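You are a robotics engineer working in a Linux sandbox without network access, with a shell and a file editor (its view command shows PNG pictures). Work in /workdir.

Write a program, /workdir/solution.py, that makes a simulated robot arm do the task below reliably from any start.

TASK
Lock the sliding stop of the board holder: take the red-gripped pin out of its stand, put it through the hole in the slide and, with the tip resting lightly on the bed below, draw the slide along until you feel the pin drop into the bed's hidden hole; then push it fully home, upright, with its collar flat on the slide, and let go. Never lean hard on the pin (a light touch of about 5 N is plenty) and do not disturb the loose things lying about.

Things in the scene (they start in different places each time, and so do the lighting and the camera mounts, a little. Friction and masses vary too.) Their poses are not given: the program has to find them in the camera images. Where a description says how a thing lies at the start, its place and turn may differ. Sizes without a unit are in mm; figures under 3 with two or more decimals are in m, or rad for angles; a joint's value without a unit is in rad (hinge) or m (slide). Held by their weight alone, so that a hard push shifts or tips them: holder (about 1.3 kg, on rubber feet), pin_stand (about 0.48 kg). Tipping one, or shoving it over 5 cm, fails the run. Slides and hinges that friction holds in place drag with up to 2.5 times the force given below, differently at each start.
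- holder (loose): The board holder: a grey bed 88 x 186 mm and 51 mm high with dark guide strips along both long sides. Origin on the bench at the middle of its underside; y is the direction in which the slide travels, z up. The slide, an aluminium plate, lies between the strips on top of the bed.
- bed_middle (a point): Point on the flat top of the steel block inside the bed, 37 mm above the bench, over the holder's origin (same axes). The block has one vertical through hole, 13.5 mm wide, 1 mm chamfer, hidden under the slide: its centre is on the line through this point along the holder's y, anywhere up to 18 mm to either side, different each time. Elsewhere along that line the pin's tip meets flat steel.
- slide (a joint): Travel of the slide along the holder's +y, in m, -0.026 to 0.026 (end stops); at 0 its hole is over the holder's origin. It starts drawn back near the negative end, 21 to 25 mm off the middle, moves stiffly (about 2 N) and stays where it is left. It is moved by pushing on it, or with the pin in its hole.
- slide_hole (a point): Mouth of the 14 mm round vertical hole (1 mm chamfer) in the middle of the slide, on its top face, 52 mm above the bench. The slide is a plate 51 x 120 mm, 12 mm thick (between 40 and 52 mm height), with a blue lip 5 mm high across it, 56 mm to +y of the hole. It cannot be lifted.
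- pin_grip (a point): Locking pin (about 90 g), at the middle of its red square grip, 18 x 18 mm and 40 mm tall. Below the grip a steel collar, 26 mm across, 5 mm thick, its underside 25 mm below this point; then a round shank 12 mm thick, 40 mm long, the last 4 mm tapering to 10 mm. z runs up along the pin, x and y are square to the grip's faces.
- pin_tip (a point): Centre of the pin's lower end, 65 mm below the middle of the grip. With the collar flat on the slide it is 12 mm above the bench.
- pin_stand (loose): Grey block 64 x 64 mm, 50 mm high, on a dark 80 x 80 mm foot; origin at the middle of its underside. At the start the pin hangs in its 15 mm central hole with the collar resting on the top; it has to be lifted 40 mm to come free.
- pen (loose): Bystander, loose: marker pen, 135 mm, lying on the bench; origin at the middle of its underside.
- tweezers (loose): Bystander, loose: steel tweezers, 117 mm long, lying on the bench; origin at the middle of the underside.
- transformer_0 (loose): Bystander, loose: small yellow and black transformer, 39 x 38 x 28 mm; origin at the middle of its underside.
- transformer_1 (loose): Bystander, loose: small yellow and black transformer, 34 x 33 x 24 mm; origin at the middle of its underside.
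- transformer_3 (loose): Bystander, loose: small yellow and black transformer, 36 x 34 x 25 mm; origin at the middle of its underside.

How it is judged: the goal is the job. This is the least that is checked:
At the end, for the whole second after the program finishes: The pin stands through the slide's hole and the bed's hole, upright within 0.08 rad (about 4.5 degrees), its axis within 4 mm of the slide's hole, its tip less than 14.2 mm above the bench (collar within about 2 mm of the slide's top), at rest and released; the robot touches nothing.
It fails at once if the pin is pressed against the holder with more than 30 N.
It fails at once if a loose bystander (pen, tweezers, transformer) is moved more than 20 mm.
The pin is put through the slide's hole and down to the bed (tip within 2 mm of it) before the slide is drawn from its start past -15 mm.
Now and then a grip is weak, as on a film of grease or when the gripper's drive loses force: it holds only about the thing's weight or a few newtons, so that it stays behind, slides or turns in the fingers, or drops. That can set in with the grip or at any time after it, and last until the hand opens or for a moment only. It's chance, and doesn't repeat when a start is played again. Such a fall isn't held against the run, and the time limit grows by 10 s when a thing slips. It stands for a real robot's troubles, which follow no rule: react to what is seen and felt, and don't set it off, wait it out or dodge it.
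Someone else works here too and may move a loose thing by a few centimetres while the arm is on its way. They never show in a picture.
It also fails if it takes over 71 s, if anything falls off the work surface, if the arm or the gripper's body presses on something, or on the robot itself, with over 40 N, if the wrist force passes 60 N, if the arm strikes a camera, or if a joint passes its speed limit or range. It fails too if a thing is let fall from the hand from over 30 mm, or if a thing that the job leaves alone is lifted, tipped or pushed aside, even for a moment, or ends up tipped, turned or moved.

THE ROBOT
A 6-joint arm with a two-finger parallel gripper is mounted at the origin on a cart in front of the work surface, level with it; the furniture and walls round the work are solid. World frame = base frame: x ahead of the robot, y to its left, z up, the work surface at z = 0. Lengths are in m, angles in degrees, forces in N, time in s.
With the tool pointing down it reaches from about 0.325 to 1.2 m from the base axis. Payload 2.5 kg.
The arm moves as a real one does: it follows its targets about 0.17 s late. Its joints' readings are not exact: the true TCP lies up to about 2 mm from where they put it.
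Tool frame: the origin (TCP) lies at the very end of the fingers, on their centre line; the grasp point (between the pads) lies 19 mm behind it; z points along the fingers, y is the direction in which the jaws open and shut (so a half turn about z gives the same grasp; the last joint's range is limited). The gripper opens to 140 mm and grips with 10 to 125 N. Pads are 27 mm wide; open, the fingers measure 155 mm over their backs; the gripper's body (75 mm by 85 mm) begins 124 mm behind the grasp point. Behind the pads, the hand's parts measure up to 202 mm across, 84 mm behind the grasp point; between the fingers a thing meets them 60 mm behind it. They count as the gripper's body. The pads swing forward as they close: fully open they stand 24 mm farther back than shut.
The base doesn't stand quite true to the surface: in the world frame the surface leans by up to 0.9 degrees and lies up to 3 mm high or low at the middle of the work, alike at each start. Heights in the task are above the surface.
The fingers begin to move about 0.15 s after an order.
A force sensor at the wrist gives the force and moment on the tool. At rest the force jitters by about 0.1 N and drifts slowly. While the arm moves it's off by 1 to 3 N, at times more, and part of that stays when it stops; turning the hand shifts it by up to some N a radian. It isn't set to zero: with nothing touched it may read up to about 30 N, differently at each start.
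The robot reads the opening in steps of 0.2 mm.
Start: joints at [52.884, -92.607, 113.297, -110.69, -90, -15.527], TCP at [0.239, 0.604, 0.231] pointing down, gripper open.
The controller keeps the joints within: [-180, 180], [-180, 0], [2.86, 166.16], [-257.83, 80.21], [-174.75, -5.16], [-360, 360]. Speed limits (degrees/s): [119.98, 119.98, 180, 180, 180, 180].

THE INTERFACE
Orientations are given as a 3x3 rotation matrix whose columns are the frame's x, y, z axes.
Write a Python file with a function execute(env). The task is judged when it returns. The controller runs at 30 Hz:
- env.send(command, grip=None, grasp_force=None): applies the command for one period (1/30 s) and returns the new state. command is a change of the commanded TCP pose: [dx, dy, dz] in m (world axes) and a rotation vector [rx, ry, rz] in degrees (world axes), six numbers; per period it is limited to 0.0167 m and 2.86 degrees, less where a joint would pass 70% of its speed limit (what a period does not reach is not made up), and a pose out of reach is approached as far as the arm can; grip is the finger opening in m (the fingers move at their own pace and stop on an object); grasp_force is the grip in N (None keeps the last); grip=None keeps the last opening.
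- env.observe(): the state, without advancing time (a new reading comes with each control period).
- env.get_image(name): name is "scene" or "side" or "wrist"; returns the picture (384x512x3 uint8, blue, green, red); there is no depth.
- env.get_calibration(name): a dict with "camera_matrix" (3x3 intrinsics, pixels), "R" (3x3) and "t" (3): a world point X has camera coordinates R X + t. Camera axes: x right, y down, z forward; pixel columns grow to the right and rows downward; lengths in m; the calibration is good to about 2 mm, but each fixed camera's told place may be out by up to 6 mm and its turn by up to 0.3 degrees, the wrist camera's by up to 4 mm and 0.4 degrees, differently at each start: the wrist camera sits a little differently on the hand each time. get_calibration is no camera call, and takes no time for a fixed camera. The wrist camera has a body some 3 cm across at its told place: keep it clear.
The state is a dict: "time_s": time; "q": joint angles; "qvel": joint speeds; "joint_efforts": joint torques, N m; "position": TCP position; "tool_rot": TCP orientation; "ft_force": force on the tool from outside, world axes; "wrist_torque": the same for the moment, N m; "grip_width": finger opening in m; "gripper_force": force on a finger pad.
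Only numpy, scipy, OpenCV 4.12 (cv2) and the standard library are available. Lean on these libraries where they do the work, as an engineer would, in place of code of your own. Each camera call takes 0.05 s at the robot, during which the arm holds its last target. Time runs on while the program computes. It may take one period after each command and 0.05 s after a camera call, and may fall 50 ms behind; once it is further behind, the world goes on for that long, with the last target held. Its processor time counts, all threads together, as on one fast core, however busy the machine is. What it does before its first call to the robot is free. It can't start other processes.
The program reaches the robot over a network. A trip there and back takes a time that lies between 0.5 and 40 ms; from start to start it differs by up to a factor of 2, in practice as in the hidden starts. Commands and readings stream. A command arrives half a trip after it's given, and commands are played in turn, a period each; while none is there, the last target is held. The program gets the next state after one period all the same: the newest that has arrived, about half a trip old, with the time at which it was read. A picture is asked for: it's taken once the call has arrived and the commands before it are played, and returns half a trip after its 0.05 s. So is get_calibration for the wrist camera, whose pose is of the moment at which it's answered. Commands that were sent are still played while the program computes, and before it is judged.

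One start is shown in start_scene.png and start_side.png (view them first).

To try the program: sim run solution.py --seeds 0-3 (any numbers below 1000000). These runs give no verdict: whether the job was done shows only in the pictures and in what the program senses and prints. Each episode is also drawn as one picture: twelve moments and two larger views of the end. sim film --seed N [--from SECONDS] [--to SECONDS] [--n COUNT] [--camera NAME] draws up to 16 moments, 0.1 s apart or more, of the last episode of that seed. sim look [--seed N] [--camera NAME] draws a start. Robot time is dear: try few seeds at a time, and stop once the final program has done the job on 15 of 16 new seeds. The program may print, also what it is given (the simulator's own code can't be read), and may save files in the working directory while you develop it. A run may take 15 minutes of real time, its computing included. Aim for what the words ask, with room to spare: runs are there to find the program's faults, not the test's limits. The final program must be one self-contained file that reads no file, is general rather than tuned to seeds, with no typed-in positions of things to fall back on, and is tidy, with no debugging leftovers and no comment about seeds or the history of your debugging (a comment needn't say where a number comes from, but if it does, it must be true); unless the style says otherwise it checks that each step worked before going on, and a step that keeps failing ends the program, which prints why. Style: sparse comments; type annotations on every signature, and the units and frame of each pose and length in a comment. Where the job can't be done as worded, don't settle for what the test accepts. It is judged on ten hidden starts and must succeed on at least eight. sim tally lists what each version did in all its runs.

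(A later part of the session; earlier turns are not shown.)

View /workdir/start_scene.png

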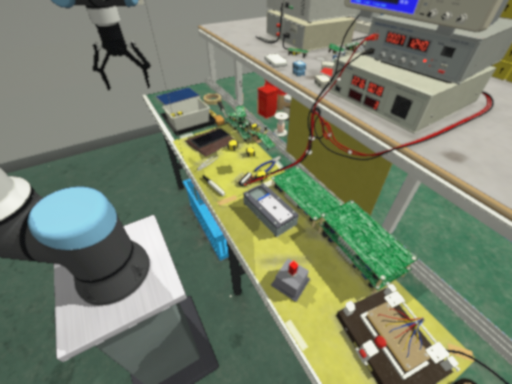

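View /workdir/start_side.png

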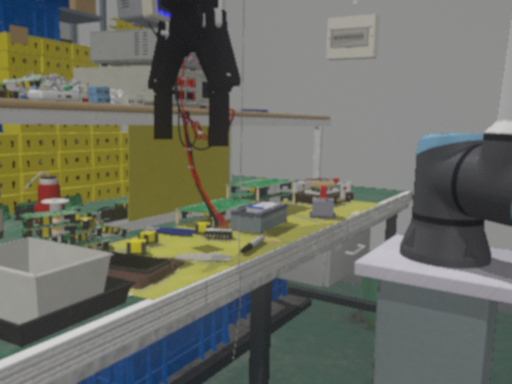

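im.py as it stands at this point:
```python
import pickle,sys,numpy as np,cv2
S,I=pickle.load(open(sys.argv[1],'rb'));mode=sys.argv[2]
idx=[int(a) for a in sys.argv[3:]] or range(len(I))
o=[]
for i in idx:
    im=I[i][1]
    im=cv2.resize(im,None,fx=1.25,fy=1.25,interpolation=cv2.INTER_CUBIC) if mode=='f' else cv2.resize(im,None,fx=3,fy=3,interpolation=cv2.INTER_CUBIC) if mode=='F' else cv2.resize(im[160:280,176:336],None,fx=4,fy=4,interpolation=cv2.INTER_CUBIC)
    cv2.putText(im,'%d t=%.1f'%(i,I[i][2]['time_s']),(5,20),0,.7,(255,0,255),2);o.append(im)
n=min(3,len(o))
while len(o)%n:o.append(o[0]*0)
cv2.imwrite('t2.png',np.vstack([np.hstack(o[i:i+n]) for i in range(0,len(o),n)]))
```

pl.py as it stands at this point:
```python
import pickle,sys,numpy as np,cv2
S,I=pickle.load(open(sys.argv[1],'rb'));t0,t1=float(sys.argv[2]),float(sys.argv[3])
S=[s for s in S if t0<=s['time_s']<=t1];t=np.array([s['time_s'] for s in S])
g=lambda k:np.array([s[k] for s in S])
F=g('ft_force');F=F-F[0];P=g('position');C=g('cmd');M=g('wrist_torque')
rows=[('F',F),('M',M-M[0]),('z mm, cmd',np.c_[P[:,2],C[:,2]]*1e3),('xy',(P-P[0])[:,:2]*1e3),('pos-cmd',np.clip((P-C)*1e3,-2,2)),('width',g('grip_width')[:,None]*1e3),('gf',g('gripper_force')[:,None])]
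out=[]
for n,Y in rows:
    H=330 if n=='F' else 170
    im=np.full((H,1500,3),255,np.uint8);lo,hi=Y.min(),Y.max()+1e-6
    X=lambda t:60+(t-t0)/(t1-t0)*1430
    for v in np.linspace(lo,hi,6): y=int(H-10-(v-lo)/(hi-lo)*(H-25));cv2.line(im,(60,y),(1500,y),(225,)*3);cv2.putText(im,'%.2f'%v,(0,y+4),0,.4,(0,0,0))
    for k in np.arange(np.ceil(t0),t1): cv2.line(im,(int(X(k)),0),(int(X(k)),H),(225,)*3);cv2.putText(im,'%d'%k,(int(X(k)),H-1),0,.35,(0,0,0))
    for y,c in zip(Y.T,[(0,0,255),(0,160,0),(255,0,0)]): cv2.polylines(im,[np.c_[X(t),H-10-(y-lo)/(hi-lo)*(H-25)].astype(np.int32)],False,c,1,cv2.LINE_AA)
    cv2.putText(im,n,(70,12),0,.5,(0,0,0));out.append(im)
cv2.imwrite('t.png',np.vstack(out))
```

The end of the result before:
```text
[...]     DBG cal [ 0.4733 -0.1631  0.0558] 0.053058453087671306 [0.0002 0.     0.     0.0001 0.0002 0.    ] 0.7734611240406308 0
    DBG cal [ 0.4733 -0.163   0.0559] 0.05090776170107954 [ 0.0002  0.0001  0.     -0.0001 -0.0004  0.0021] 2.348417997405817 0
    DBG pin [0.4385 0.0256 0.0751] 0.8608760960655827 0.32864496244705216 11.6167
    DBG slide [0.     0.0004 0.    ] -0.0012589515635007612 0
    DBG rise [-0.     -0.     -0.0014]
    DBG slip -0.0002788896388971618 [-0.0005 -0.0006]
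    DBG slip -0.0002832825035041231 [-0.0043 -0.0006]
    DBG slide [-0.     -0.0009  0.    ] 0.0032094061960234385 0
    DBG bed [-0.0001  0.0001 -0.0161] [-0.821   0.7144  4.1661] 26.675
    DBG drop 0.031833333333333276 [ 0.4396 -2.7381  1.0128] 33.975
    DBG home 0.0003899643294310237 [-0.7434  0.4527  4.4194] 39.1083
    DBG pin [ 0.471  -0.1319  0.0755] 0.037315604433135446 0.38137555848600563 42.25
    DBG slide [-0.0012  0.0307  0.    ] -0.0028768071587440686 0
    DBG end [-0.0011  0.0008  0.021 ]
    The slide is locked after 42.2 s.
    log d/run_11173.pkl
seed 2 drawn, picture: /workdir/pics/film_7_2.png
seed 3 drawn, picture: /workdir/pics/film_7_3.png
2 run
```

View /workdir/pics/film_7_2.png

```bash
cd /workdir; python3 im.py d/run_11865.pkl z 5 6 7 8 9 10 11 12; python3 pl.py d/run_11865.pkl 11 38
```

View /workdir/t.png

View /workdir/t2.png

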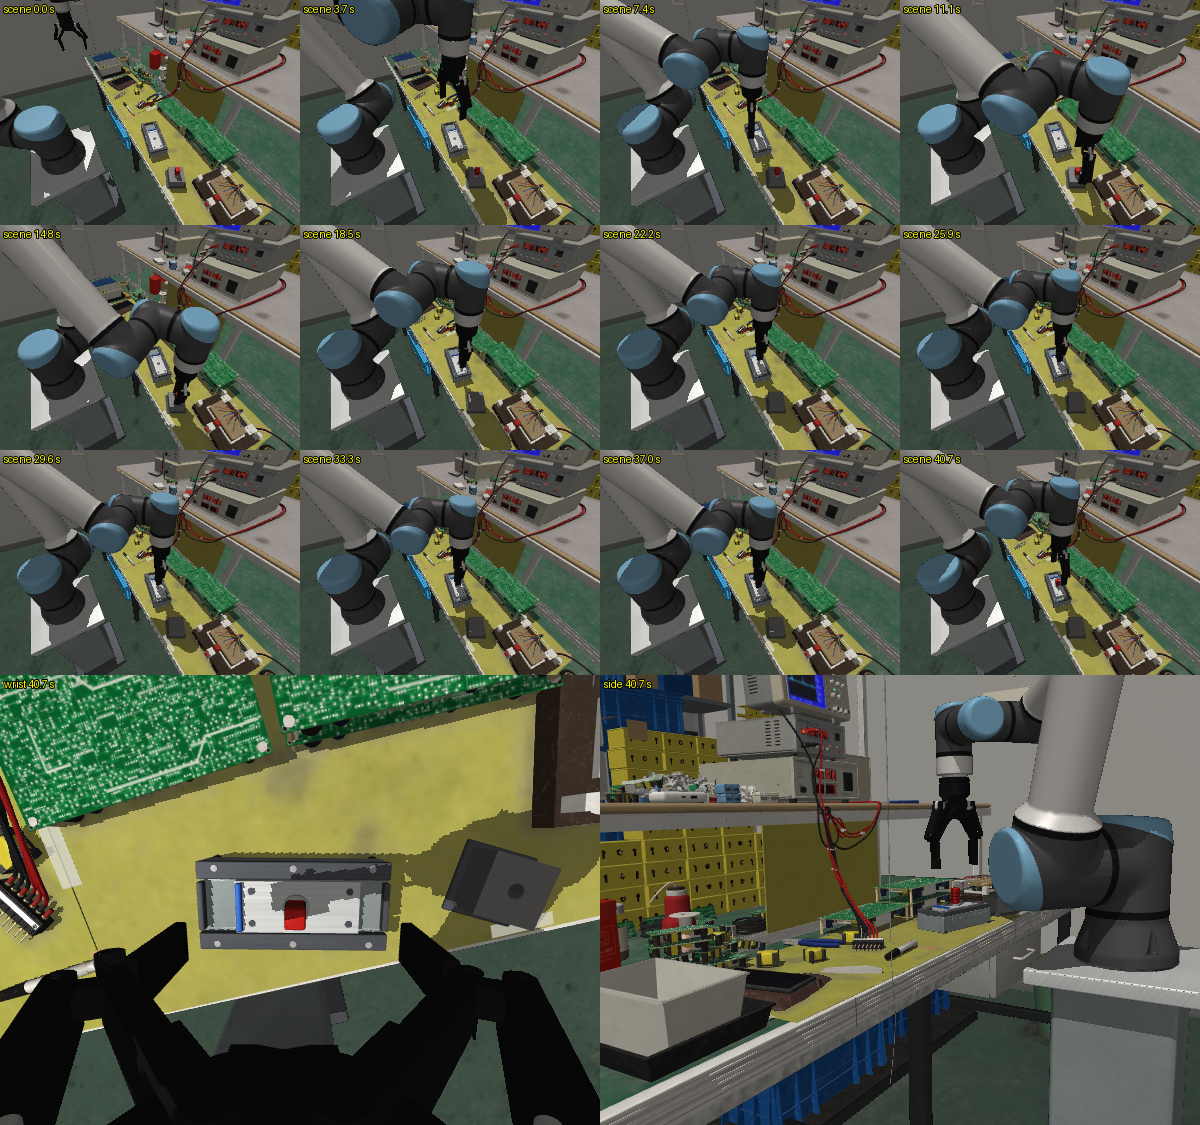

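```text
Traceback (most recent call last):
  File "/workdir/im.py", line 6, in <module>
    im=I[i][1]
       ~^^^
IndexError: list index out of range
```

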